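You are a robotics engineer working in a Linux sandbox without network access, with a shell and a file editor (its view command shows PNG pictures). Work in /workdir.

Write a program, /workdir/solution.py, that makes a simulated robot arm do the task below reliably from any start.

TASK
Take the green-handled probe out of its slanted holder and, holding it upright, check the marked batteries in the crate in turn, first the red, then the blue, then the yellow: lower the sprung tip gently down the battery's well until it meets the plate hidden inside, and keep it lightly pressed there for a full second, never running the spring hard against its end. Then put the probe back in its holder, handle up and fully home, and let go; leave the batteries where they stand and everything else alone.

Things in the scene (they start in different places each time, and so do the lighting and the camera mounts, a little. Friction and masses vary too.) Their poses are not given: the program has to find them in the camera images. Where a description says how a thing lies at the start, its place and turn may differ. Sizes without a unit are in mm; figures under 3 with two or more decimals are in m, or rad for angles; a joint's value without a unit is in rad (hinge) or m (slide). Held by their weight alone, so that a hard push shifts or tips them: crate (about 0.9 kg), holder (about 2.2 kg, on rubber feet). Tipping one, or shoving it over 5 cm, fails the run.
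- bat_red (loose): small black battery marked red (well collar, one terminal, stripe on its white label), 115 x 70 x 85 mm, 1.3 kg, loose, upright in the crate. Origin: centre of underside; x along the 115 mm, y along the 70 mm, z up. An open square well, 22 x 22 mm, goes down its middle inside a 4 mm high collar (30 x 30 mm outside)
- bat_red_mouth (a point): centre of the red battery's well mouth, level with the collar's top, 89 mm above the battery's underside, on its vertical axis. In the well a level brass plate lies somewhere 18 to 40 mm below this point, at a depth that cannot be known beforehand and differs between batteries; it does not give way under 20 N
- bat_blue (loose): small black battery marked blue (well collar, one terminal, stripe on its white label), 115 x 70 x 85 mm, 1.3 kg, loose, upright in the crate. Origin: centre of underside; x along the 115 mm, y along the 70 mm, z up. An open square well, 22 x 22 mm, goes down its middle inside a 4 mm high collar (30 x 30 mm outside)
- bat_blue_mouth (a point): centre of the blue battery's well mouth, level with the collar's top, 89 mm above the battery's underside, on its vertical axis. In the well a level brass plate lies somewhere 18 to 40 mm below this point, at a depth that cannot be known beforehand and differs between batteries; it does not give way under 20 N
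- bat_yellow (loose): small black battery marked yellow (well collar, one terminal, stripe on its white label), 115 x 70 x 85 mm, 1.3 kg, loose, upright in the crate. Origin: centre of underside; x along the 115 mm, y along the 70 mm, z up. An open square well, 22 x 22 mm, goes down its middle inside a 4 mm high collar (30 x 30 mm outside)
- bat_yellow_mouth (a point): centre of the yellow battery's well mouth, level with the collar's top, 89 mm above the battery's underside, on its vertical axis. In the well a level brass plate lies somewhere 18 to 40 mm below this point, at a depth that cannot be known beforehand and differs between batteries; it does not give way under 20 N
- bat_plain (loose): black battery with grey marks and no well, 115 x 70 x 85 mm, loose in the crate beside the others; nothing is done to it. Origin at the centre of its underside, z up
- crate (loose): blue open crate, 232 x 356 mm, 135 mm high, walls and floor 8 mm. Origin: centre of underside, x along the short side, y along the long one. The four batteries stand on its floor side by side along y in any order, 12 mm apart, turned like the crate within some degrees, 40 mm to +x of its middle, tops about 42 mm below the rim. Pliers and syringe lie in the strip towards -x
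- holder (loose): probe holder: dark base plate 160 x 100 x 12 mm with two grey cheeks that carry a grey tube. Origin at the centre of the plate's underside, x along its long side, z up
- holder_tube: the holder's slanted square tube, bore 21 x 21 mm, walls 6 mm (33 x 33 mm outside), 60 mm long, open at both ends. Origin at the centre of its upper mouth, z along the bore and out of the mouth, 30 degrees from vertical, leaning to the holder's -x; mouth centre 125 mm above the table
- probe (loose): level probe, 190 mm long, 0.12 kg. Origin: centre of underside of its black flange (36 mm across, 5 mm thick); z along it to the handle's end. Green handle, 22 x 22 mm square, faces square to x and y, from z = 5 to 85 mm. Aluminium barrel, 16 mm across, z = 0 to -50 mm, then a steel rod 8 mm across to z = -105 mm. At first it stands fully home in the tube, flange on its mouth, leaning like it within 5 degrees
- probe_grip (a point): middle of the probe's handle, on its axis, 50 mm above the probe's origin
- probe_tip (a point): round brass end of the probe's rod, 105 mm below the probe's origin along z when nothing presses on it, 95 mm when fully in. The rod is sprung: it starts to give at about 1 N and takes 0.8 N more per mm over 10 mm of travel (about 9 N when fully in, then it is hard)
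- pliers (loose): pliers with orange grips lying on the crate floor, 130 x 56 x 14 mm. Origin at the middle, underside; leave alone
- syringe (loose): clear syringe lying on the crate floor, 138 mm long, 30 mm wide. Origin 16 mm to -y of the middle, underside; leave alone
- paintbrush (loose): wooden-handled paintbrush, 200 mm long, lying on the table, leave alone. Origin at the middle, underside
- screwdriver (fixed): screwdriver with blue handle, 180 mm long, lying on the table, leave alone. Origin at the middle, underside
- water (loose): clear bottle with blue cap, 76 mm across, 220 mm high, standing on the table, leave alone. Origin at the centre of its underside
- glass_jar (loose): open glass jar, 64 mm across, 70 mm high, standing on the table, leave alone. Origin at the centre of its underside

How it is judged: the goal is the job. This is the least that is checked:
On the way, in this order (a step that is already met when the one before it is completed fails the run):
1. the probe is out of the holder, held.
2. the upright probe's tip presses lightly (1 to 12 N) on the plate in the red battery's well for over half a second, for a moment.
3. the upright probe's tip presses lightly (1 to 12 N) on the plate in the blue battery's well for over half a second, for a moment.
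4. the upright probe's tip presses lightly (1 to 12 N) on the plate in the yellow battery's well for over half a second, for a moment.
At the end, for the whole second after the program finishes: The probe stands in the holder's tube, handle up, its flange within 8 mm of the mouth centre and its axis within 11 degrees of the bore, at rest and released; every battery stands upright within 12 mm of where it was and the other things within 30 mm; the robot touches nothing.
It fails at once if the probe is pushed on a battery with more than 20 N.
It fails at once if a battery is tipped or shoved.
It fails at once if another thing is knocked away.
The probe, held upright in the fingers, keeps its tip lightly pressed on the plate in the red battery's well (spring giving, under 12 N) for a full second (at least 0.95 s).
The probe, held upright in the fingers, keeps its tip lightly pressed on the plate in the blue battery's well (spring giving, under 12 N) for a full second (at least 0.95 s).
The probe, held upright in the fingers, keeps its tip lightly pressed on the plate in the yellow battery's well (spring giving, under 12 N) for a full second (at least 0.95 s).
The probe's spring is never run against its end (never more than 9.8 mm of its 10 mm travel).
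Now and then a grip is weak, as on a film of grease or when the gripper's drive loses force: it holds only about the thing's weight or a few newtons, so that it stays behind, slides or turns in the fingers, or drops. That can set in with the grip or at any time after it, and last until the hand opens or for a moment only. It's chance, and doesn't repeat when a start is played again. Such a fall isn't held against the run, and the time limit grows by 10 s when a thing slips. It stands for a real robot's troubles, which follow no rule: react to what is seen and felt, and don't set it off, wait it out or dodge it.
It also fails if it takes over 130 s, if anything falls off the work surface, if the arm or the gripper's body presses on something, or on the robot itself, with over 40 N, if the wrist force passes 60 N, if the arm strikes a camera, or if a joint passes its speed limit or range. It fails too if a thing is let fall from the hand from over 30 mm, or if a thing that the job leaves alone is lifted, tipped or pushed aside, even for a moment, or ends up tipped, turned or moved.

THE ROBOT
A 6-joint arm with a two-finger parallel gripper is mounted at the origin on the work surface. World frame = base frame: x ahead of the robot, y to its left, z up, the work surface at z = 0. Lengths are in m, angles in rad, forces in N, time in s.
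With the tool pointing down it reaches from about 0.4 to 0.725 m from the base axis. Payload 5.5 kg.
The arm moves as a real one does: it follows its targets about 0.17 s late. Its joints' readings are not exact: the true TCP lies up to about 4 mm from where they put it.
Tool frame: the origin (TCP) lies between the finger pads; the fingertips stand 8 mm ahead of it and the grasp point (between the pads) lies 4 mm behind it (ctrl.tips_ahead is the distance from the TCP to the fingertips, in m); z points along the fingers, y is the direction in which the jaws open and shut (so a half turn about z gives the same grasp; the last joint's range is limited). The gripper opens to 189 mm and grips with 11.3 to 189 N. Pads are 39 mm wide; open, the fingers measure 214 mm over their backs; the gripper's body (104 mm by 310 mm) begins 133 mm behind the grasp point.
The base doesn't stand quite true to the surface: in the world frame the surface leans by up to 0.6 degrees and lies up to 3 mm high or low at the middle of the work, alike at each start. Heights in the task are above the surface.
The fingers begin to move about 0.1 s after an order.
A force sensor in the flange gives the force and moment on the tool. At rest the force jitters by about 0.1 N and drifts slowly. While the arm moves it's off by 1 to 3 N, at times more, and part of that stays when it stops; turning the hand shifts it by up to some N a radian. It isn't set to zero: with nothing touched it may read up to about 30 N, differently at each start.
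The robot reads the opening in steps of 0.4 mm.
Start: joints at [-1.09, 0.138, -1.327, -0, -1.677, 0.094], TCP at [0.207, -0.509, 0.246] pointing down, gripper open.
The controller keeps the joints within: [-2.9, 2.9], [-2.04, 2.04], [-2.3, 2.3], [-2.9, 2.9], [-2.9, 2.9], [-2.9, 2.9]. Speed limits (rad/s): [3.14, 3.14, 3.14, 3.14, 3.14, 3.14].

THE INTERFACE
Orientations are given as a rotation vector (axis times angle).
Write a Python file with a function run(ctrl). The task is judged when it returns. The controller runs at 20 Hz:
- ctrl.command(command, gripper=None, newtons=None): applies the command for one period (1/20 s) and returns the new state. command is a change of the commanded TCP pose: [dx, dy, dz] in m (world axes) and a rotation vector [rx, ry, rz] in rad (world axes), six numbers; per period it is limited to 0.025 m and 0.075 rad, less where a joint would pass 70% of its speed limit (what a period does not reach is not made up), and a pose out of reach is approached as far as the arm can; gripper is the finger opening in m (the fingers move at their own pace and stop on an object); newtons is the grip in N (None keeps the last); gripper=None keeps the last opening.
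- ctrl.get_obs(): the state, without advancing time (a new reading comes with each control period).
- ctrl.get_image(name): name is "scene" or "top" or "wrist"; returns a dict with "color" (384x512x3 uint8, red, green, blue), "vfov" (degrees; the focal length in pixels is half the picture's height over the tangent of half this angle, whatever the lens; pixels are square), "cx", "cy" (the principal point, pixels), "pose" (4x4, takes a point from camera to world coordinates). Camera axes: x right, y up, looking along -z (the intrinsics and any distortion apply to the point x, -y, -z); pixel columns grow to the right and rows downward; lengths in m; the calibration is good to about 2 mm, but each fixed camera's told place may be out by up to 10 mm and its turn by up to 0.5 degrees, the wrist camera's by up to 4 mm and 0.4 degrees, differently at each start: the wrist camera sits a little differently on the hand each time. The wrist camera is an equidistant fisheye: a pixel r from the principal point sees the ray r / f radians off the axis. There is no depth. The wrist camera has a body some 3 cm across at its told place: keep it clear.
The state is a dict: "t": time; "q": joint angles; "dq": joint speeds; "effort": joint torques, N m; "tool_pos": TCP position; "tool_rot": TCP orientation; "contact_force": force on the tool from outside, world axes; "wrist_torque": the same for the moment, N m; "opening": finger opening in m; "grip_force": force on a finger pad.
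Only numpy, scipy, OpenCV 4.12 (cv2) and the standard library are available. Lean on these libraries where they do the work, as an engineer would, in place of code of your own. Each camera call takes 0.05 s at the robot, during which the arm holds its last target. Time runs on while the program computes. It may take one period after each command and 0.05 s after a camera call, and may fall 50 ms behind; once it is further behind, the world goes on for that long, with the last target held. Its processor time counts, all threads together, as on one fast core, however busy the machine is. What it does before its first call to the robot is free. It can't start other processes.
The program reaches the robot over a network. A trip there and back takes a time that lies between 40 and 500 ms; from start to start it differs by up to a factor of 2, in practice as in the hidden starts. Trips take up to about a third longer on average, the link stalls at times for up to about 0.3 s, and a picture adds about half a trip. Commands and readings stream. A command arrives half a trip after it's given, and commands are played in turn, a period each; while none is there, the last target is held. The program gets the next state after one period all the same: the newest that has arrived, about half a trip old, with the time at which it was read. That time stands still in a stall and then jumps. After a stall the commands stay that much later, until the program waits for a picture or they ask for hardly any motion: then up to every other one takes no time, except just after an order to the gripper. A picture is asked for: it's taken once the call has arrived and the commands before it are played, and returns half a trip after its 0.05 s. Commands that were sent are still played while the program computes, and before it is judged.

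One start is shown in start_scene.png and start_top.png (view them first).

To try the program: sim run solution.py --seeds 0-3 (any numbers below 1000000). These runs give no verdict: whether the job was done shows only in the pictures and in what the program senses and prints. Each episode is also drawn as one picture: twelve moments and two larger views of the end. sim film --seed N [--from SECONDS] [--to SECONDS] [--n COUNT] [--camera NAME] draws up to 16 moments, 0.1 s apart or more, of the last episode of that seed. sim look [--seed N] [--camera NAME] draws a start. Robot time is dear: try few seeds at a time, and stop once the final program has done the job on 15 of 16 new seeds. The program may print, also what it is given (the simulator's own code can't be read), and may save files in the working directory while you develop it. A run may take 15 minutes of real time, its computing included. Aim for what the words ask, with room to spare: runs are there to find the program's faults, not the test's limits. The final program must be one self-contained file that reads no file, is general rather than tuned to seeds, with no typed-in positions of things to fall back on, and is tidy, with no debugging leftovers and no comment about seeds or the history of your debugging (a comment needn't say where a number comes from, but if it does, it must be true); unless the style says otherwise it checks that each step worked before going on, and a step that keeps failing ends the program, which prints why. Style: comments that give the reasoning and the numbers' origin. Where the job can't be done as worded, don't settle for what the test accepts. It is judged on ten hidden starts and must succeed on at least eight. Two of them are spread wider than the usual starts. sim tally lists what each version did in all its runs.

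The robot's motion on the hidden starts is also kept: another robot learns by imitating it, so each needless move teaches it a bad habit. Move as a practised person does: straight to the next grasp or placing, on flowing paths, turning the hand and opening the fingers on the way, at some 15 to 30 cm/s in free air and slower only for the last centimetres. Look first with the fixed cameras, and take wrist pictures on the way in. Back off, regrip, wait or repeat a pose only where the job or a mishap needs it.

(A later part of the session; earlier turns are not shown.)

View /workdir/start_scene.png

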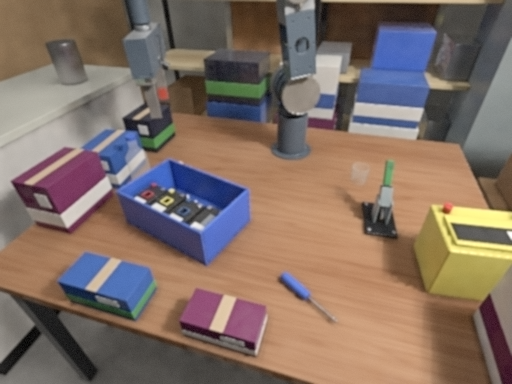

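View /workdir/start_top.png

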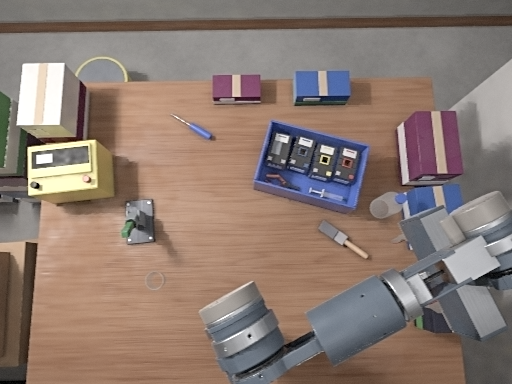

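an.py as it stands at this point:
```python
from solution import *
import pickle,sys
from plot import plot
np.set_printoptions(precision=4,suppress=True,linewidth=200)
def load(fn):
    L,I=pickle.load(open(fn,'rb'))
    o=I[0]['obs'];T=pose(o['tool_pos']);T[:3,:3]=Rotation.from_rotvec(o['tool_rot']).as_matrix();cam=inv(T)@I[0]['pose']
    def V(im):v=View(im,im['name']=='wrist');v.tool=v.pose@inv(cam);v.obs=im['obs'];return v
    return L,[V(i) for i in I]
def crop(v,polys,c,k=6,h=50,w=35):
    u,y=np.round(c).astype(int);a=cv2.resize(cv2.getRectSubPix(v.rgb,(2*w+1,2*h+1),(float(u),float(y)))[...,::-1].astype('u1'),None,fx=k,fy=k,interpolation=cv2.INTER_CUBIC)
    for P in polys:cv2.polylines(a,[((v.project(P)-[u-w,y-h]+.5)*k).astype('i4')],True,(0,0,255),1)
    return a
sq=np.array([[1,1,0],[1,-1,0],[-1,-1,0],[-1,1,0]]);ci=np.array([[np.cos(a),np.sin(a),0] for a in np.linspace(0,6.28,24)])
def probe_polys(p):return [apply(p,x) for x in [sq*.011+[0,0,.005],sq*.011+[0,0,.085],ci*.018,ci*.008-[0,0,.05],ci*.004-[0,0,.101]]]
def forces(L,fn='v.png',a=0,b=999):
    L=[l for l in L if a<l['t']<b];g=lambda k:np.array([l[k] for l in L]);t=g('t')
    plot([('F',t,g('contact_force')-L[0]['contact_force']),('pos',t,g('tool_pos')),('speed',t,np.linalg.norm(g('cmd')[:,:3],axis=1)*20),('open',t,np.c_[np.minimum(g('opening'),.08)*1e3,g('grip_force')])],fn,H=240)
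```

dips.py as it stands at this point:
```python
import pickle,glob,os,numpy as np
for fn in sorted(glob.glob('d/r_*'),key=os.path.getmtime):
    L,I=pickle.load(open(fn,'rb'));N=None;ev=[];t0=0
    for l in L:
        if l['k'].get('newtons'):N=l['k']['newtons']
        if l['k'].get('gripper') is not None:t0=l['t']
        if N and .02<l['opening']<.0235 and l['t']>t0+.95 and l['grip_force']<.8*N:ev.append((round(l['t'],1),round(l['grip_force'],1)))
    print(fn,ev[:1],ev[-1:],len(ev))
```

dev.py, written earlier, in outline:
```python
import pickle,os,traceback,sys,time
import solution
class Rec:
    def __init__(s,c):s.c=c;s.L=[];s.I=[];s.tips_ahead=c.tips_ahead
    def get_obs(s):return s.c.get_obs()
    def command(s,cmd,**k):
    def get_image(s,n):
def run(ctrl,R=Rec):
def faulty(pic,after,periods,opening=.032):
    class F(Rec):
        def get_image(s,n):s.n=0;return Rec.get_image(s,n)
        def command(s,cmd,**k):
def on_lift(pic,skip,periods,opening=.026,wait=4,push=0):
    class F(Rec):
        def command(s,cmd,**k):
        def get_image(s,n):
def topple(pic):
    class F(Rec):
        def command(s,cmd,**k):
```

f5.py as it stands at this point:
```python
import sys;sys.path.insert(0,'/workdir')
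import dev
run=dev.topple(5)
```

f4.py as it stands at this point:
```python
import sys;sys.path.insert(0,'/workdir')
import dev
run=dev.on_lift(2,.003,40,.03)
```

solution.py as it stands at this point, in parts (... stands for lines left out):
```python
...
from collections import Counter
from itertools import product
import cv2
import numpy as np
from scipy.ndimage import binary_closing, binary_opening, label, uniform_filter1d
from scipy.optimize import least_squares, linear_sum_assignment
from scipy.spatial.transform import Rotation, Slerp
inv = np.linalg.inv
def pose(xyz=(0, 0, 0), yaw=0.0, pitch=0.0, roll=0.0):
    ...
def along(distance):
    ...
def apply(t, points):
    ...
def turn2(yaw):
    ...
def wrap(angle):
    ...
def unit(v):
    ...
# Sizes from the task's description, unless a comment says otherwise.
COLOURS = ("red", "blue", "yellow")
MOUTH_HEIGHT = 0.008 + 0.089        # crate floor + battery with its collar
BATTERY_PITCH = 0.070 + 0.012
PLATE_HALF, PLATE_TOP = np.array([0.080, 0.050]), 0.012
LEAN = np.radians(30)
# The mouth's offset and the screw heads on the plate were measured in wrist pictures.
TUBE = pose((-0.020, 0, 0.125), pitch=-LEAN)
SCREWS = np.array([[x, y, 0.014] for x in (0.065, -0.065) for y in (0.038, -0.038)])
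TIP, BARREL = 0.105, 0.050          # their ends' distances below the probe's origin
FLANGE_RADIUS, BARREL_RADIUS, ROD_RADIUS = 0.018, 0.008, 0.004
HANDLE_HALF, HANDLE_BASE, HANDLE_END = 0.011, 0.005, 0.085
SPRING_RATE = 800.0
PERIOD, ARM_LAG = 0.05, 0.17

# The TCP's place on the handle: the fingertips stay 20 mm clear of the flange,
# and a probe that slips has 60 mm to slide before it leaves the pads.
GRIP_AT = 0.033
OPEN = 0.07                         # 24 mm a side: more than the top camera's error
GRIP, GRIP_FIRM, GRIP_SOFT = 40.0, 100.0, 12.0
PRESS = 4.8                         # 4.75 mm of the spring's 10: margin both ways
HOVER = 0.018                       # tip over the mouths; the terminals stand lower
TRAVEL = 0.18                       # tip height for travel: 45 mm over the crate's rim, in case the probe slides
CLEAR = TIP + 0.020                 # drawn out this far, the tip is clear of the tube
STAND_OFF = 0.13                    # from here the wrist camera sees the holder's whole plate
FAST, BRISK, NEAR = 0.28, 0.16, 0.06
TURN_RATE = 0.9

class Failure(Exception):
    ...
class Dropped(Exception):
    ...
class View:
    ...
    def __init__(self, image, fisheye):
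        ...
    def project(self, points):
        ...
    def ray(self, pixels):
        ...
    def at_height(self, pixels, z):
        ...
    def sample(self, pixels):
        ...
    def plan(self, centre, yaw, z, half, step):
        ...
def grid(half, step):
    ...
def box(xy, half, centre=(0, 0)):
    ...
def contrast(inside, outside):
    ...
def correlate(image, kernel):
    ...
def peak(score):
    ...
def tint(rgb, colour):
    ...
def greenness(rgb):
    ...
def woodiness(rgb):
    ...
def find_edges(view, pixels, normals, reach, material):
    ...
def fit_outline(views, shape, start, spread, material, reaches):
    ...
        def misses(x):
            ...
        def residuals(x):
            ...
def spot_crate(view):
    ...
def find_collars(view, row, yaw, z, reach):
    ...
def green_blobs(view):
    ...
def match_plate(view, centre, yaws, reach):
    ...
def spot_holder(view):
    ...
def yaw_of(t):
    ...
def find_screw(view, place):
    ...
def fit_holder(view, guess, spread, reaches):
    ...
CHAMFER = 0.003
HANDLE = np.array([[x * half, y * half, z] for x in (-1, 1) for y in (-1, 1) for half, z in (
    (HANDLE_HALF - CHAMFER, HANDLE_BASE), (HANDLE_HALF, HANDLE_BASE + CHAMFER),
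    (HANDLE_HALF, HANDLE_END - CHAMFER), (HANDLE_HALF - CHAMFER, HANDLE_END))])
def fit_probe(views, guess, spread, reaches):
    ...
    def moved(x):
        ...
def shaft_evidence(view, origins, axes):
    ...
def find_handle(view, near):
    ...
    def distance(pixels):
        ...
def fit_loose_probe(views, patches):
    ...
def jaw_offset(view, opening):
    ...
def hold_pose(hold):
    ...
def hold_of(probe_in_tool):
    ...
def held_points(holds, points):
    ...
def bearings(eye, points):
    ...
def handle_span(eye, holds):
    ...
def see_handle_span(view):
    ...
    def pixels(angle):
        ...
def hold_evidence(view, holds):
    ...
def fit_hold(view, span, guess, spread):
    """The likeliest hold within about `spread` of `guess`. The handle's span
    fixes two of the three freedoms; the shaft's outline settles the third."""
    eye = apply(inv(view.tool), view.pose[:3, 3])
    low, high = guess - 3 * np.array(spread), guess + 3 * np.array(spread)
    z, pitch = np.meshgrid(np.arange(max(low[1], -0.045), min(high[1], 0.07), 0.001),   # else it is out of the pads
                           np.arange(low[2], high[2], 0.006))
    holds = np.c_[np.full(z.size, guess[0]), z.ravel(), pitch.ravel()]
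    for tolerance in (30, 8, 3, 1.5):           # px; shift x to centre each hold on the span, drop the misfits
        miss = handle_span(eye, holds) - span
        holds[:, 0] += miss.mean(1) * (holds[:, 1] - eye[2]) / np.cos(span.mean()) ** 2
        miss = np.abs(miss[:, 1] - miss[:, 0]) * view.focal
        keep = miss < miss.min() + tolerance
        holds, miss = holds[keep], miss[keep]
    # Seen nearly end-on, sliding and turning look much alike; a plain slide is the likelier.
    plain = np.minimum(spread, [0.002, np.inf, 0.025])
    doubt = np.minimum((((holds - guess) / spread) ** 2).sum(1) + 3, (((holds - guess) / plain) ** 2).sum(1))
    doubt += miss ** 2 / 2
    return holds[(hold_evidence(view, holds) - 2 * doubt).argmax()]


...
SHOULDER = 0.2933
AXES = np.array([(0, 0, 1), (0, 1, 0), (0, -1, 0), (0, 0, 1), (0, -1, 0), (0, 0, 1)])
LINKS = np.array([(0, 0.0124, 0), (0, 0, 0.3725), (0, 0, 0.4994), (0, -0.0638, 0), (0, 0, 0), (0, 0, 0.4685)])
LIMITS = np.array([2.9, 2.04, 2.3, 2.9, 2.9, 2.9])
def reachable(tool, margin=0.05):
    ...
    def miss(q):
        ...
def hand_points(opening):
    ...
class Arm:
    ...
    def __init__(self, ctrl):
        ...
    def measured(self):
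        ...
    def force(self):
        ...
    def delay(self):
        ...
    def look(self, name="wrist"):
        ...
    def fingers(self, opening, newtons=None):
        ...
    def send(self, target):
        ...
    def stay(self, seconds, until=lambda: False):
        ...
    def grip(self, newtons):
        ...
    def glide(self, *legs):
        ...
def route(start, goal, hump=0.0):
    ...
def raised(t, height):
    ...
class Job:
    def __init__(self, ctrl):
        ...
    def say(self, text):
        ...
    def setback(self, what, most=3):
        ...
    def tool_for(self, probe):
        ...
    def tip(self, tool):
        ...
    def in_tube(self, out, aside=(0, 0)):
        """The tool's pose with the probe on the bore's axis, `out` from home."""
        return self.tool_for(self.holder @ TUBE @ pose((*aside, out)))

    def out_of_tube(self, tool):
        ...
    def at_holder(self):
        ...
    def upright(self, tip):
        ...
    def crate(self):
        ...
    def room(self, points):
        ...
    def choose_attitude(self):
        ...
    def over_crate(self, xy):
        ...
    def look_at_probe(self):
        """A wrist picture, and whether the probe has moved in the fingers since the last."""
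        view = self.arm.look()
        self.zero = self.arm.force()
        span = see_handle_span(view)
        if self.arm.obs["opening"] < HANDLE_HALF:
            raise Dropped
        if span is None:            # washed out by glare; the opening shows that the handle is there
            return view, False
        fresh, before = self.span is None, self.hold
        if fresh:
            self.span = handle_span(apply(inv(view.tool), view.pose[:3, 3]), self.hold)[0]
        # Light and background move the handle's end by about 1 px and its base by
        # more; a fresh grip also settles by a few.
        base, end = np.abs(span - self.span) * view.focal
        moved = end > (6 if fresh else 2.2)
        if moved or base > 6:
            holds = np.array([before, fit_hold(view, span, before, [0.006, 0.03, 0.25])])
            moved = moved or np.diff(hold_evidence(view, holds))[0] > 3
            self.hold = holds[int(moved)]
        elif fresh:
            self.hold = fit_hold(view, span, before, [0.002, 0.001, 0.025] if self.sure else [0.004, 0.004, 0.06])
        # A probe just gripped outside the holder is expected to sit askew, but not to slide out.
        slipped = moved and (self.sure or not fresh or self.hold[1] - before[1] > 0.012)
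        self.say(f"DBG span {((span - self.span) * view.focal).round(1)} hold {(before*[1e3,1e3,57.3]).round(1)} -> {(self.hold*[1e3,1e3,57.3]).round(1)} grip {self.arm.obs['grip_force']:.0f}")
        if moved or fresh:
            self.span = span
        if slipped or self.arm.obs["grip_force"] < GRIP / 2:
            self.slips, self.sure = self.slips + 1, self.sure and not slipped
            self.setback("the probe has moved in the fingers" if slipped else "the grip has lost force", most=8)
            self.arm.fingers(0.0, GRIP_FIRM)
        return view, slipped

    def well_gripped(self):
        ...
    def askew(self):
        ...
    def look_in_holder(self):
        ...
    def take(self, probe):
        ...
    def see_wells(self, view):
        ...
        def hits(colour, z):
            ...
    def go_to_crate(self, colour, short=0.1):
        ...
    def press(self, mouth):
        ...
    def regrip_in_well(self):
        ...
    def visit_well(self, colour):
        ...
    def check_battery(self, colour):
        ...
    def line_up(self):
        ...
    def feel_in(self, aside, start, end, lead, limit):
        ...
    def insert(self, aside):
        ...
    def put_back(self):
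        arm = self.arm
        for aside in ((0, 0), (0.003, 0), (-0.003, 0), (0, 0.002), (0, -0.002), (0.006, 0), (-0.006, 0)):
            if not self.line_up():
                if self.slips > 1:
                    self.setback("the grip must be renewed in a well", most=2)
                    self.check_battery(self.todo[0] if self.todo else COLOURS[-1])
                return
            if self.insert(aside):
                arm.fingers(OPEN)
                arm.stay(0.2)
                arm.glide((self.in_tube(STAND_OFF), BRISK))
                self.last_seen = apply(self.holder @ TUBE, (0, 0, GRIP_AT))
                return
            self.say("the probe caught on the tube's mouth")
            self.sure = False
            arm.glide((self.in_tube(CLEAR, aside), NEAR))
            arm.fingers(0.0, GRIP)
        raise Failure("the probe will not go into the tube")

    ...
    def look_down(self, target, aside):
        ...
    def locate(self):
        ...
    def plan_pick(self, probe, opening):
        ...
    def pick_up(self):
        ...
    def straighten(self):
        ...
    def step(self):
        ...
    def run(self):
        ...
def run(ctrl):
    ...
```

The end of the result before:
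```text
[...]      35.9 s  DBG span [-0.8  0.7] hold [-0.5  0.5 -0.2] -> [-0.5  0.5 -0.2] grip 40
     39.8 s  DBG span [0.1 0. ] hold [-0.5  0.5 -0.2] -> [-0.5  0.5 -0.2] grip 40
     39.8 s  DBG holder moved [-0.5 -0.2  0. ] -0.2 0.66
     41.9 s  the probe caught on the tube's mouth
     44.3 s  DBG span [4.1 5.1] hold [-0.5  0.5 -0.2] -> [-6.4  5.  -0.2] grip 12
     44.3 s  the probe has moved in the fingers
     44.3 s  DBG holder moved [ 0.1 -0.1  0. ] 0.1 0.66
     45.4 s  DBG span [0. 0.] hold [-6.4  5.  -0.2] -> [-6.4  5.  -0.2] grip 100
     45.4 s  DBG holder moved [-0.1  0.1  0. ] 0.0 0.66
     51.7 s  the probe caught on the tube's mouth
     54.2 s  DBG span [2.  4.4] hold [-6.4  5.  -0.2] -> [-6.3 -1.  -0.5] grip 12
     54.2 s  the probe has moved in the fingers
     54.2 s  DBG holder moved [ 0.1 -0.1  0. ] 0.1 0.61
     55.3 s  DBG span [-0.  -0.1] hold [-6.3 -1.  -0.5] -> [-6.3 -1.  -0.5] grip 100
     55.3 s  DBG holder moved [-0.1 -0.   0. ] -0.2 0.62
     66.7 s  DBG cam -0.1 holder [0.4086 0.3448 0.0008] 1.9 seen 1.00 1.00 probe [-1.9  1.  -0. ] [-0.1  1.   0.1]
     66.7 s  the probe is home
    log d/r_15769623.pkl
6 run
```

```bash
cd /workdir; cat > ins.py <<'E'
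from an import *
P=[]
for fn in sys.argv[1:]:
    L,W=load(fn);i0=[i for i,l in enumerate(L) if l['k'].get('newtons')==12][0]
    T=pose(W[0].obs['tool_pos']);T[:3,:3]=Rotation.from_rotvec(W[0].obs['tool_rot']).as_matrix();C=[]
    for l in L:
        T=T.copy();T[:3,3]+=l['cmd'][:3];T[:3,:3]=Rotation.from_rotvec(l['cmd'][3:]).as_matrix()@T[:3,:3];C.append(T)
    ax=unit(C[i0+25][:3,3]-C[i0+5][:3,3]);F=C[i0+5].copy();F[:3,2]=ax;F[:3,0]=np.cross(F[:3,1],ax);F[:3,3]=apply(C[i0+5],[0,0,.083]);r=[]
    for l in L[i0:i0+75]:
        M=pose(l['tool_pos']);M[:3,:3]=Rotation.from_rotvec(l['tool_rot']).as_matrix();r.append(np.r_[l['t'],apply(inv(F)@M,[0,0,.083])*1e3,(l['contact_force']-L[i0]['contact_force'])@F[:3,:3],l['dq'][3]])
    r=np.array(r);d=(C[i0+5][:3,3]-C[i0][:3,3])@ax*1e3
    P.append((fn+' x y (mm), Fz/4, dq4*30 vs travel (entry at 75)',r[:,3]+d,np.c_[r[:,1:3],np.clip(r[:,6]/4,-3,3),r[:,7]*30]))
plot(P,H=190)
E
python3 ins.py d/r_15713328.pkl d/r_15769623.pkl d/r_15699015.pkl d/r_15704037.pkl d/r_15700951.pkl d/r_14644618.pkl d/r_14648720.pkl; python3 dips.py | tail -7
```

View /workdir/v.png

```text
d/r_15605727.pkl [] [] 0
d/r_15699015.pkl [] [] 0
d/r_15700951.pkl [] [] 0
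d/r_15704037.pkl [] [] 0
d/r_15713328.pkl [] [] 0
d/r_15757038.pkl [(11.0, 7.9)] [(39.2, 17.8)] 29
d/r_15769623.pkl [] [] 0
```

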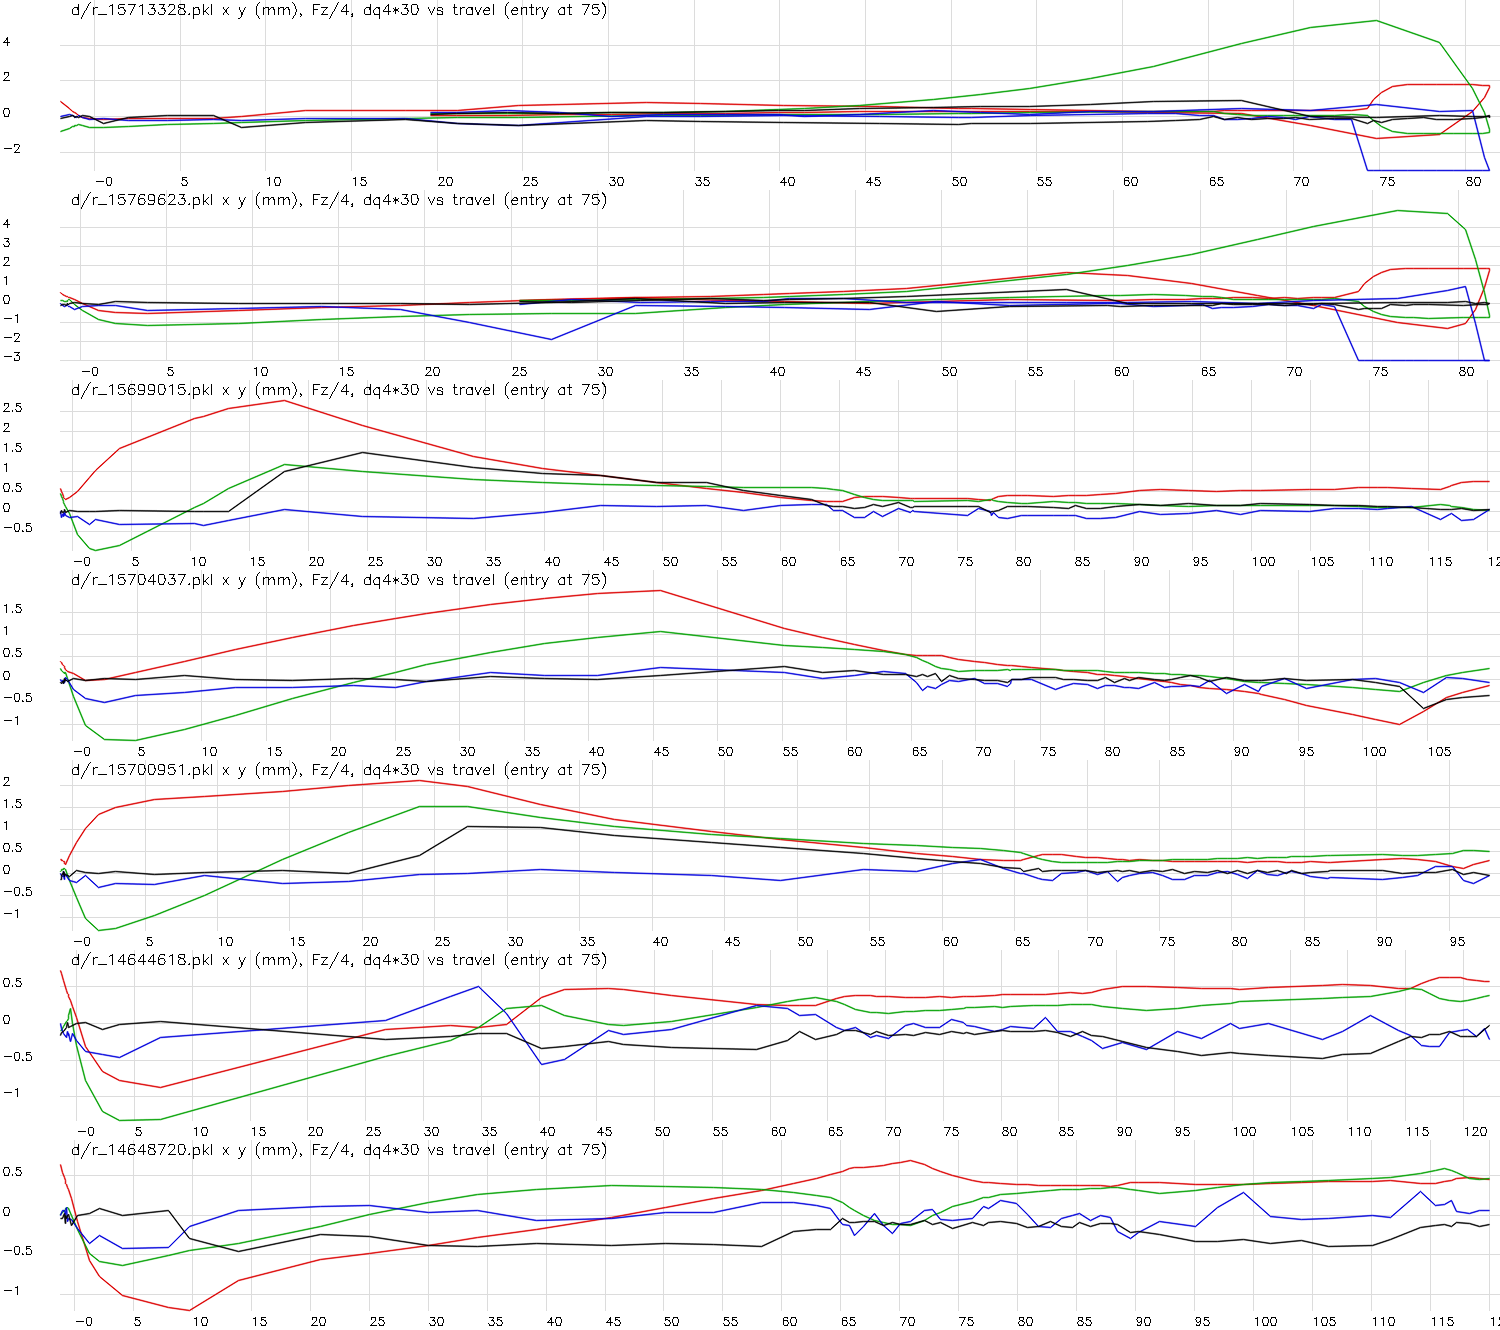

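```bash
cd /workdir; cat > t16.py <<'E'
from an import *
out=[]
for fn,g,hold in[('d/r_15713328.pkl',(.5504,.3475,-5.2),(.2,.4,-1.)),('d/r_15769623.pkl',(.4085,.3453,2.1),(-.5,.5,-.2)),('d/r_15704037.pkl',(.5079,.2884,7.1),(0,.3,-.1))]:
    L,W=load(fn);e=jaw_offset(W[2],.07)
    for v in W[2:]:v.pose[:3,3]-=e*v.tool[:3,1]
    h,_=fit_holder(W[2],pose((g[0],g[1],0),np.radians(g[2])),[.01,.01,.01,.1],(5,2));T=h@TUBE
    p,b=fit_probe([W[2]],T,[0.003, 0.003, 0.0002, 0.02, 0.05, 0.02], (8, 4, 2));r=[crop(W[2],probe_polys(p)[:3],W[2].project(T[:3,3]),k=9,h=24,w=22)]
    for i in(3,8,9):
        v=W[i];P=v.tool@hold_pose(np.array(hold)/[1e3,1e3,57.3]);T=fit_holder(v,h,[0.003, 0.003, 0.0001, 0.02], (4, 2))[0]@TUBE
        r.append(crop(v,probe_polys(P)+[apply(T,sq*.0165),apply(T,sq*.0105)],v.project(P[:3,3])-[0,25],k=9,h=24,w=22))
    out.append(np.hstack(r))
    i0=[i for i,l in enumerate(L) if l['k'].get('newtons')==12][0]
    for l in L[i0+28:i0+44:2]:
        R=Rotation.from_rotvec(l['tool_rot']).inv();print(round(l['t'],2),R.apply(l['contact_force']-L[i0+24]['contact_force']).round(1),R.apply(l['wrist_torque']-L[i0+24]['wrist_torque']).round(2))
    print()
cv2.imwrite('v.png',np.vstack(out))
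E
python3 t16.py
```

View /workdir/v.png

```text
39.44 [ 0.1 -0.2  0.1] [ 0.02 -0.06  0.02]
39.54 [-0.4 -0.8 -0.9] [ 0.01 -0.09  0.02]
39.64 [-0.8 -0.9 -0.3] [ 0.02 -0.08  0.05]
39.73 [-0.5 -0.8 -0.7] [ 0.03 -0.07  0.03]
39.84 [-0.8 -0.2 -0.7] [ 0.02 -0.06  0.04]
39.94 [ -0.4  -0.1 -14. ] [-0.24 -0.06  0.  ]
40.04 [ -0.9   1.2 -26.7] [-0.73 -0.37  0.02]
40.15 [ -0.8   1.8 -26.1] [-0.79 -0.36  0.03]

41.28 [-0.2  0.7 -0.1] [ 0.01 -0.08  0.02]
41.38 [-0.2  0.6 -0.8] [ 0.02 -0.1   0.01]
41.49 [-0.   0.4 -0.6] [ 0.02 -0.15  0.02]
41.59 [ 0.   0.5 -0.4] [ 0.01 -0.13  0.01]
41.68 [-0.1  0.6 -1. ] [-0.   -0.09  0.02]
41.75 [ 0.3  0.8 -0.6] [ 0.   -0.13  0.01]
41.88 [ -0.2   2.  -25.6] [-0.71 -0.4  -0.03]
41.97 [  1.    1.8 -27. ] [-0.75 -0.07 -0.03]

44.86 [ 0.4 -0.5 -0.4] [ 0.03 -0.04  0.01]
44.97 [ 0.  -0.1 -1.3] [ 0.02 -0.02 -0.  ]
45.03 [ 0.1  0.  -1.7] [ 0.02 -0.01 -0.  ]
45.12 [ 0.4 -0.4 -1.5] [ 0.02 -0.02  0.  ]
45.21 [ 0.5 -0.6 -1.2] [ 0.01 -0.05 -0.01]
45.34 [ 0.8  0.7 -1.4] [-0.   -0.03  0.01]
45.46 [ 1.   0.3 -1.6] [ 0.01 -0.02 -0.  ]
45.48 [ 0.5 -0.1 -1. ] [ 0.03 -0.03 -0.01]
```

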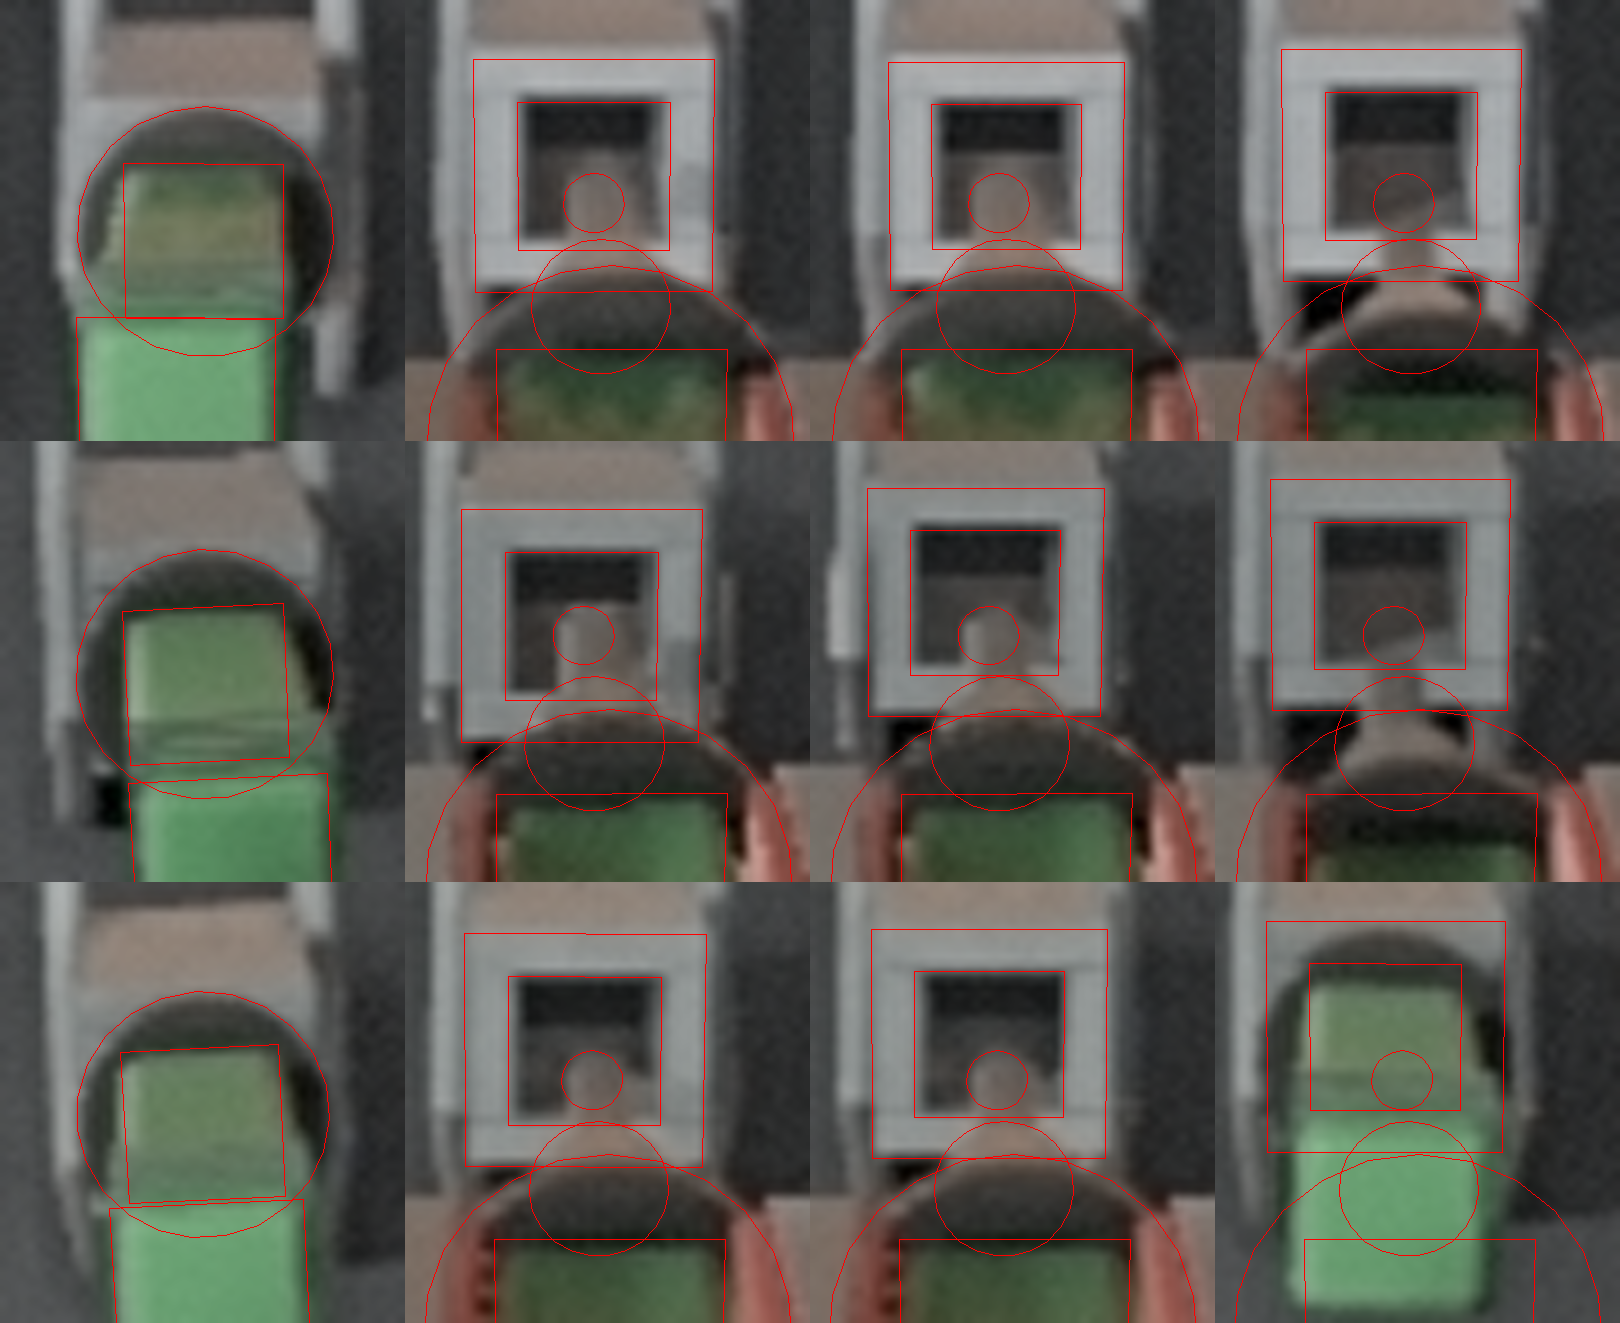

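```bash
cd /workdir; cat > t17.py <<'E'
from an import *
import glob,os
def M(l):T=pose(l['tool_pos']);T[:3,:3]=Rotation.from_rotvec(l['tool_rot']).as_matrix();return T
for fn in ['14181541','14189348','14644618','14648720','15699015','15704037','15700951','15713328','15769623']:
    L,W=load(f'd/r_{fn}.pkl');i0=[i for i,l in enumerate(L) if l['k'].get('newtons')==12][0];g=[i for i,l in enumerate(L) if l['grip_force']>30][0]
    e=jaw_offset(W[2],.07)
    for v in W[2:]:v.pose[:3,3]-=e*v.tool[:3,1]
    _,r=match_plate(W[2],lambda y:M(L[g])[:2,3]+turn2(y)@[.037,0],yaw_of(M(L[g]))+np.radians([-3,0,3]),.02)
    h,_=fit_holder(W[2],r,[.01,.01,.01,.1],(5,2));T=h@TUBE;p,b=fit_probe([W[2]],T,[0.003, 0.003, 0.0002, 0.02, 0.05, 0.02], (8, 4, 2))
    H=hold_pose(hold_of(inv(M(L[g+2]))@p));B=lambda l:apply(inv(T)@M(l)@H,[0,0,-.05])*1e3
    ent=[l for l in L[i0:] if B(l)[2]<2][0];t=np.array([apply(inv(T)@M(l)@H,[0,0,-.105]) for l in L[g:g+40]])
    f=[(L[g+k]['contact_force']-L[g-4]['contact_force'])@T[:3,:3] for k in(3,5,7)]
    # handle's place in the hand, from the closed pads
    print(fn,'rest',B(L[g+2])[:2].round(1),'entry',B(ent)[:2].round(1),'d',(B(ent)-B(L[g+2]))[:2].round(1),'F after grip',np.mean(f,0).round(1),'pad open/closed %.1f %.1f %.1f'%(e*1e3,jaw_offset(W[3],.022)*1e3,jaw_offset(W[8],.022)*1e3))
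E
python3 t17.py
```

```text
14181541 rest [-3.6 -0.4] entry [ 1.6 -0.5] d [ 5.1 -0.1] F after grip [ 0.2 -0.1 -0.3] pad open/closed -2.3 -0.1 -0.1
14189348 rest [-2.2 -0.3] entry [ 3.4 -0.6] d [ 5.6 -0.4] F after grip [-0.2 -0.1 -0.6] pad open/closed 0.5 0.4 0.4
14644618 rest [-2.4 -0.7] entry [-0.5 -0. ] d [1.9 0.7] F after grip [-0.2 -0.6 -0.5] pad open/closed 0.1 0.1 0.1
14648720 rest [-3.  -0.4] entry [-1.   0.1] d [2.  0.5] F after grip [-0.4  0.1 -0.3] pad open/closed 1.8 -0.3 -0.3
15699015 rest [-3.2 -0.9] entry [-0.9 -0.8] d [2.4 0. ] F after grip [-0.1 -0.5  0. ] pad open/closed -0.3 -0.1 -0.1
15704037 rest [-2.6  0.3] entry [-0.3  0.2] d [ 2.3 -0.1] F after grip [-0.7 -0.4 -0.9] pad open/closed 0.4 -0.1 -0.1
15700951 rest [-3.  -0.1] entry [-0.   0.2] d [3.  0.3] F after grip [ 0.3 -0.4  2.1] pad open/closed 1.8 -0.1 -0.1
15713328 rest [-2.4 -0.3] entry [-0.4 -0.3] d [2. 0.] F after grip [ 0.2 -0.3  1.2] pad open/closed 0.6 -0.3 -0.1
15769623 rest [-2.9  0.3] entry [-1.2 -0.3] d [ 1.7 -0.5] F after grip [ 0.4  0.1 -1.1] pad open/closed 4.0 -0.1 -0.3
```

```bash
cd /workdir; python3 - <<'E'
s=open('solution.py').read()
def rep(a,b):
    global s
    assert s.count(a)==1,a
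    s=s.replace(a,b)
def between(a,b,new):
    global s
    i=s.index(a);j=s.index(b,i) if b else len(s);s=s[:i]+new+s[j:]
rep("TUBE = pose((-0.020, 0, 0.125), pitch=-LEAN)","TUBE = pose((-0.0195, 0, 0.125), pitch=-LEAN)")
rep("GRIP_AT = 0.033\n","GRIP_AT = 0.033\n# Led in on the axis as seen, the barrel runs close to the bore's lower wall;\n# this much higher it has about equal room above and below.\nBORE_AIM = 0.0013\n")
rep("pose((*aside, out))","pose((BORE_AIM + aside[0], aside[1], out))")
between("    # Seen nearly end-on, sliding","    return holds[(hold_evidence",'''    # Seen nearly end-on, holds along the line of sight look much alike. The likeliest
    # are a plain slide and a plain swivel about the pads' middle, 15 mm behind the TCP.
    change = holds - guess
    free = ((change / spread) ** 2).sum(1) + 3
    change[:, 0] -= (guess[1] + 0.015) * change[:, 2]
    slide, swivel = (((change / np.minimum(spread, most)) ** 2).sum(1)
                     for most in ((0.002, np.inf, 0.025), (0.002, 0.002, np.inf)))
    doubt = np.min([free, slide, swivel], 0) + miss ** 2 / 2
''')
rep('''            self.sure = False
            arm.glide((self.in_tube(CLEAR, aside), NEAR))
            arm.fingers(0.0, GRIP)
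''','''            # Whatever the hand went on past the barrel's shoulder, the probe has ridden up in the fingers.
            overshoot = np.clip(BARREL - self.out_of_tube(arm.target)[2], 0, 0.015)
            self.hold = hold_of(hold_pose(self.hold) @ along(overshoot))
            self.span, self.sure = None, False
            arm.glide((raised(arm.target, 0.0) @ along(-0.006), 0.03))
            arm.fingers(0.0, GRIP)
            arm.glide((self.in_tube(CLEAR), 0.1))
'''.replace("raised(arm.target, 0.0) @","arm.target @"))
open('solution.py','w').write(s)
E
cat > t18.py <<'E'
from an import *
k=[1e3,1e3,57.3]
for fn,p0 in [('14644618',0),('14648720',0),('15699015',6),('15704037',0),('15700951',3),('15713328',0),('15769623',0),('15757038',0),('15336519',0),('15035357',3),('14937545',0)]:
    L,W=load(f'd/r_{fn}.pkl');e=jaw_offset(W[2],.07)
    for v in W[2:]:v.pose[:3,3]-=e*v.tool[:3,1]
    s0=see_handle_span(W[3]);h0=fit_hold(W[3],s0,np.array([-.3,.4,p0-.8])/k,[.002,.001,.025]);print(fn,(h0*k).round(1));eye=apply(inv(W[3].tool),W[3].pose[:3,3])
    for v in W[4:11]:
        if v.obs['opening']>.03 or (fn=='15336519' and v.obs['t']>30):continue
        sp=see_handle_span(v);h=fit_hold(v,sp,h0,[.006,.03,.25]);H=np.array([h0,h])
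        print('   ',((sp-s0)*v.focal).round(1),(h*k).round(1),'tip %.1f'%(np.diff(bearings(eye,held_points(H,np.array([[0,0,-TIP]])))[:,0])[0]*v.focal),'gain %.1f'%np.diff(hold_evidence(v,H))[0])
E
python3 t18.py
```

```text
14644618 [-0.1  0.4 -0.6]
    [-1.8 -0.1] [0.8 1.  0.7] tip -3.5 gain -3.3
    [-1.9  0.7] [0.8 0.  0.1] tip -2.0 gain -2.8
    [-1.9  0.8] [0.8 1.  2.5] tip -6.9 gain -3.1
    [-1.9  0.7] [0.7 0.  0.1] tip -1.9 gain -0.2
    [-0.1  0. ] [-0.7  2.  -0.6] tip 0.2 gain 1.2
14648720 [-0.2  0.4 -0.3]
    [ 0.1 -0. ] [-0.5  1.  -0.6] tip 0.8 gain 2.0
    [ 0.  -1.1] [-0.5  2.  -0.6] tip 0.6 gain 0.7
    [ 0.1 -0.1] [-0.1  0.  -0.6] tip 0.7 gain 0.5
    [ 0.  -0.5] [ 0.1  0.  -0.6] tip 0.5 gain 0.4
    [ 0.  -0.1] [-0.5  1.  -0.6] tip 0.8 gain 1.1
15699015 [-0.5  0.4  5.7]
    [-0.2 -0.1] [-1.4  3.   6.1] tip -0.3 gain 0.5
    [-0.2  0.4] [-0.8  1.   5.7] tip 0.2 gain 0.3
    [-0.2  0.4] [-1.2  2.   6.1] tip -0.3 gain 0.7
    [-0.2  0.4] [-0.4  0.   5.7] tip -0.0 gain 0.1
    [-0.   0.1] [-1.2  2.   6.1] tip -0.4 gain 0.6
15704037 [-0.   0.4 -0.3]
    [-0.2 -0.3] [-0.6  2.  -0.6] tip 0.8 gain 1.9
    [0.  0.8] [-0.9  2.   0.4] tip -0.9 gain 2.1
    [-0.1  0.8] [-0.1  0.   0.1] tip -0.6 gain 1.3
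    [-0.1  0.8] [-0.1  0.  -0.3] tip 0.2 gain 0.9
    [0. 0.] [-0.3  1.  -0.3] tip 0.1 gain 0.1
15700951 [-0.6  0.4  2.4]
    [ 0.1 -0.3] [ 0.1 -1.   2.4] tip -0.3 gain 1.5
    [-0.  -0.6] [-0.6  1.   2.4] tip -0.1 gain 0.1
    [-0.  -0.7] [-0.9  2.   2.7] tip -0.7 gain 0.7
    [-0.1  0. ] [ 0.1 -1.   2.7] tip -1.0 gain 3.1
    [0.  0.1] [-0.8  1.   2.7] tip -0.6 gain 0.1
15713328 [ 0.2  0.4 -1. ]
    [-0.4  0.2] [-0.2  2.  -0.3] tip -1.3 gain 0.8
    [0.  0.8] [ 0.2  0.  -0.6] tip -0.5 gain 1.9
    [0.1 0.6] [-0.1  1.  -0.3] tip -1.2 gain 3.5
    [-0.7  0.7] [ 0.1  1.  -0.3] tip -1.4 gain 3.6
    [0.3 0. ] [-0.2  1.  -1. ] tip 0.2 gain 1.2
    [4.1 3.9] [-4.8  4.  -1.3] tip 4.0 gain 17.4
    [4.1 3.9] [-4.9  4.  -1.7] tip 4.7 gain 19.8
15769623 [-0.5  0.4 -0.3]
    [-0.7  0. ] [ 0.4 -1.  -0.6] tip 0.3 gain 0.9
    [-0.7  0.7] [-1.   2.   0.4] tip -1.2 gain 1.8
    [-0.6  0.7] [-0.7  1.   0.1] tip -0.6 gain 2.0
    [-0.8  0.7] [-1.4  3.   0.4] tip -1.1 gain 2.6
    [0.1 0. ] [-1.2  2.  -0.3] tip 0.3 gain 0.4
    [4.1 5.1] [-2.6 -4.  -1.7] tip 5.3 gain 16.9
    [4.2 5.1] [-2.6 -4.  -1.7] tip 5.4 gain 15.3
15757038 [-0.2  0.4 -1. ]
    [ 2.4 -1.5] [-1.4  1.  -3.4] tip 5.6 gain 15.9
    [ 2.7 -2.1] [-0.8  0.  -3.4] tip 5.4 gain 8.6
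    [ 2.9 -2.2] [-1.3  1.  -3.4] tip 5.5 gain 5.4
    [ 2.  -2.9] [-0.6  1.  -3.4] tip 5.0 gain 8.2
    [ 4.7 -5.8] [-1.2  0.  -7.5] tip 13.8 gain 1.6
    [ 4.7 -5.6] [-1.7  1.  -7.5] tip 14.0 gain 5.0
15336519 [-1.2  0.4  0.1]
    [ 3.2 -2.8] [-2.7  1.  -4.1] tip 9.1 gain 22.0
    [ 1.3 -7.9] [-3.8 10.  -4.4] tip 8.7 gain 9.3
15035357 [-0.5  0.4  2.7]
    [-0.2 -0.3] [-1.1  2.   2.4] tip 0.8 gain 1.7
    [-0.   0.9] [-0.3 -1.   2.7] tip 0.1 gain 0.6
    [-14.3 -27.2] [ 0.3 43.   3.1] tip -8.6 gain 20.5
    [-13.7 -26.2] [ 0.5 40.   2.4] tip -7.1 gain 14.2
    [-13.5 -25.3] [ 0.1 40.   2.7] tip -7.4 gain 16.4
    [-5.3 -8.5] [ 0.1 13.   4.1] tip -5.4 gain 13.6
14937545 [ 0.8  0.4 -0.3]
    [-0.2  1.1] [ 0.5  0.  -0.6] tip 1.0 gain 3.7
    [ -5.6 -10.3] [-0.3 19.   0.1] tip -3.4 gain 9.2
    [ -7.  -13.1] [ 0.4 21.  -1. ] tip -2.4 gain 10.7
    [ -6.9 -13.3] [ 0.5 21.  -1. ] tip -2.4 gain 12.9
    [ -7.  -13.3] [ 0.5 21.  -0.6] tip -3.1 gain 17.5
    [ -7.  -13.7] [-0.6 25.   0.4] tip -4.9 gain 20.5
```

```bash
cd /workdir; python3 - <<'E'
s=open('solution.py').read()
def between(a,b,new):
    global s
    i=s.index(a);j=s.index(b,i) if b else len(s);s=s[:i]+new+s[j:]
between("        # Light and background move","        # A probe just gripped",'''        # Light and background move the handle's end by about 1 px, and its base by
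        # more: there the shaft must bear a change out. A fresh grip also settles by a few px.
        base, end = np.abs(span - self.span) * view.focal
        moved = False
        if max(base, end) > (6 if fresh else 1.5):
            holds = np.array([before, fit_hold(view, span, before, [0.006, 0.03, 0.25])])
            moved = end > (6 if fresh else 2.2) or np.diff(hold_evidence(view, holds))[0] > 5
            self.hold = holds[int(moved)]
        if fresh and not moved:
            self.hold = fit_hold(view, span, before, [0.002, 0.001, 0.025] if self.sure else [0.004, 0.004, 0.06])
''')
open('solution.py','w').write(s)
E
printf "import sys;sys.path.insert(0,'/workdir')\nimport dev,solution\nsolution.LIMITS[2]=2.12\nrun=dev.run\n" > f6.py
F='wells\|checked\|drawn\|moved \['; sim run f4.py --seeds 101 | grep -v "$F"; sim run f5.py --seeds 105 | grep -v "$F"; sim run f6.py --seeds 36 | grep -v "$F"
```

```text
seed 101: ran (50.99 s, 0.66 s of it while the program computed)
  peaks (forces smoothed over 0.04 s; joint_speed as a share of its limit): {'wrist_N': 6.54, 'joint_speed': 0.39}
  printed:
      5.2 s  DBG cam 0.6 holder [ 0.5503  0.3477 -0.    ] -5.2 seen 0.98 0.95 probe [-2.3 -0.4 -0. ] [-0.6  0.8 -0.6]
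    FAULT at 7.6333
     10.3 s  the probe is not in the fingers
     11.2 s  DBG cam 0.1 holder [ 0.5503  0.3478 -0.0008] -5.2 seen 0.98 1.00 probe [-2.4 -0.2 -0. ] [-0.4  0.9  0. ]
     15.6 s  DBG span [-0.7 -0.8] hold [-0.2  0.4 -0.9] -> [ 0.5  0.4 -0.4] grip 40
     18.4 s  DBG span [-1.6 -0.2] hold [ 0.5  0.4 -0.4] -> [ 0.5  0.4 -0.4] grip 40
     23.1 s  tip held at 5.2 N, 21 mm down DBG dz 0.2 lat [0.0002 0.0001] delay 0.62
     24.4 s  DBG span [-1.8  0.8] hold [ 0.5  0.4 -0.4] -> [ 0.5  0.4 -0.4] grip 40
     30.3 s  tip held at 5.2 N, 33 mm down DBG dz 0.8 lat [ 0.0002 -0.    ] delay 0.61
     31.9 s  DBG span [-1.8  0.7] hold [ 0.5  0.4 -0.4] -> [ 0.5  0.4 -0.4] grip 40
     39.1 s  tip held at 4.5 N, 42 mm down DBG dz 0.7 lat [ 0.0002 -0.0002] delay 0.62
     40.7 s  DBG span [-1.6  0.5] hold [ 0.5  0.4 -0.4] -> [ 0.5  0.4 -0.4] grip 40
     44.0 s  DBG span [0.2 0. ] hold [ 0.5  0.4 -0.4] -> [ 0.5  0.4 -0.4] grip 40
     49.5 s  DBG cam 0.0 holder [ 5.503e-01  3.478e-01 -4.000e-04] -5.3 seen 0.98 0.96 probe [-2.1 -0.7 -0. ] [-0.7  0.6 -0.5]
     49.5 s  the probe is home
    log d/r_15951469.pkl
1 run
seed 105: ran (82.73 s, 0.53 s of it while the program computed)
  peaks (forces smoothed over 0.04 s; joint_speed as a share of its limit): {'wrist_N': 26.28, 'joint_speed': 0.43}
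  printed:
      5.3 s  DBG cam 4.0 holder [0.4084 0.3453 0.0019] 2.1 seen 1.00 0.98 probe [-2.7 -0.2 -0. ] [-0.8  1.3  0.7]
      9.7 s  DBG span [0.5 0.7] hold [-0.3  0.5 -1.3] -> [-0.7  0.5 -0.8] grip 40
     12.8 s  DBG span [-0.   0.1] hold [-0.7  0.5 -0.8] -> [-0.7  0.5 -0.8] grip 40
     18.9 s  tip held at 4.9 N, 33 mm down DBG dz 0.4 lat [ 0.0002 -0.0002] delay 0.64
     20.4 s  DBG span [0.  0.8] hold [-0.7  0.5 -0.8] -> [-0.7  0.5 -0.8] grip 40
     26.4 s  tip held at 5.4 N, 31 mm down DBG dz 0.7 lat [ 0.0001 -0.0002] delay 0.64
    FAULT
     30.7 s  the probe is not in the fingers
     30.7 s  the probe is not in the holder
    DBG [np.float64(0.95), np.float64(0.93), np.float64(0.86), np.float64(0.74)]
     36.6 s  DBG located [ 0.5944 -0.2438  0.1457] axis [-0.329  0.728  0.602] x [-0.3   0.52 -0.8 ] share 0.95
     36.6 s  DBG pick spin 180 swing 15 shallow 0.0 place 0.042 room 0.0330
     42.6 s  DBG span [2.  1.8] hold [ 1.9  9.  15. ] -> [ 0.5  8.  13.6] grip 40
     46.5 s  DBG span [ 0.  -0.4] hold [ 0.5  8.  13.6] -> [ 0.5  8.  13.6] grip 40
     54.2 s  tip held at 5.1 N, 29 mm down DBG dz 0.0 lat [ 0.0001 -0.    ] delay 0.65
     55.6 s  DBG span [ 0.  -0.5] hold [ 0.5  8.  13.6] -> [ 0.5  8.  13.6] grip 40
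     63.5 s  tip held at 5.3 N, 37 mm down DBG dz 0.0 lat [0.0001 0.0001] delay 0.64
     65.2 s  DBG span [-0.  -0.4] hold [ 0.5  8.  13.6] -> [ 0.5  8.  13.6] grip 40
     69.3 s  DBG span [ 0.  -0.2] hold [ 0.5  8.  13.6] -> [ 0.5  8.  13.6] grip 40
     81.2 s  DBG cam 0.0 holder [ 0.4093  0.3453 -0.    ] 2.1 seen 1.00 1.00 probe [-2.8  0.8 -0. ] [-0.4  1.1 -0.1]
     81.2 s  the probe is home
    log d/r_16042538.pkl
1 run
seed 36: ran (71.53 s, 0.38 s of it while the program computed)
  peaks (forces smoothed over 0.04 s; joint_speed as a share of its limit): {'wrist_N': 22.52, 'joint_speed': 0.39}
  printed:
      5.6 s  DBG cam 1.9 holder [ 0.4051  0.3264 -0.0007] 15.1 seen 1.00 0.85 probe [-3.3 -0.8 -0. ] [ 0.2  0.3 -0.5]
     10.4 s  the probe is not in the fingers
     11.5 s  DBG cam 0.0 holder [4.048e-01 3.262e-01 1.000e-04] 15.2 seen 1.00 0.95 probe [-2.8  1.2  0. ] [-0.  -2.  -0.1]
     16.3 s  DBG span [-0.7 -0.4] hold [-0.5  0.6 13.9] -> [-0.2  0.6 13. ] grip 33
     19.2 s  DBG span [ 0.2 -0.3] hold [-0.2  0.6 13. ] -> [-0.2  0.6 13. ] grip 33
     28.1 s  tip held at 4.0 N, 46 mm down DBG dz 0.6 lat [0.0002 0.0002] delay 0.82
     29.9 s  DBG span [2.4 3.8] hold [-0.2  0.6 13. ] -> [-1.5 -2.  13.7] grip 33
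     29.9 s  the probe has moved in the fingers
     40.1 s  tip held at 4.9 N, 31 mm down DBG dz 0.0 lat [ 0.0001 -0.0001] delay 0.82
     43.1 s  DBG span [-1.9 -1.8] hold [-1.5 -2.  13.7] -> [-0.8  0.  14.1] grip 40
     51.4 s  tip held at 4.4 N, 25 mm down DBG dz 0.0 lat [ 0.0001 -0.0001] delay 0.82
     52.9 s  DBG span [-0.  -0.6] hold [-0.8  0.  14.1] -> [-0.8  0.  14.1] grip 40
     56.4 s  DBG span [-0.  -0.1] hold [-0.8  0.  14.1] -> [-0.8  0.  14.1] grip 40
     69.9 s  DBG cam 0.0 holder [0.4047 0.3262 0.0008] 15.1 seen 1.00 0.99 probe [-3.5  1.4 -0. ] [ 0.1  0.7 -0.1]
     69.9 s  the probe is home
    log d/r_16105046.pkl
1 run
```

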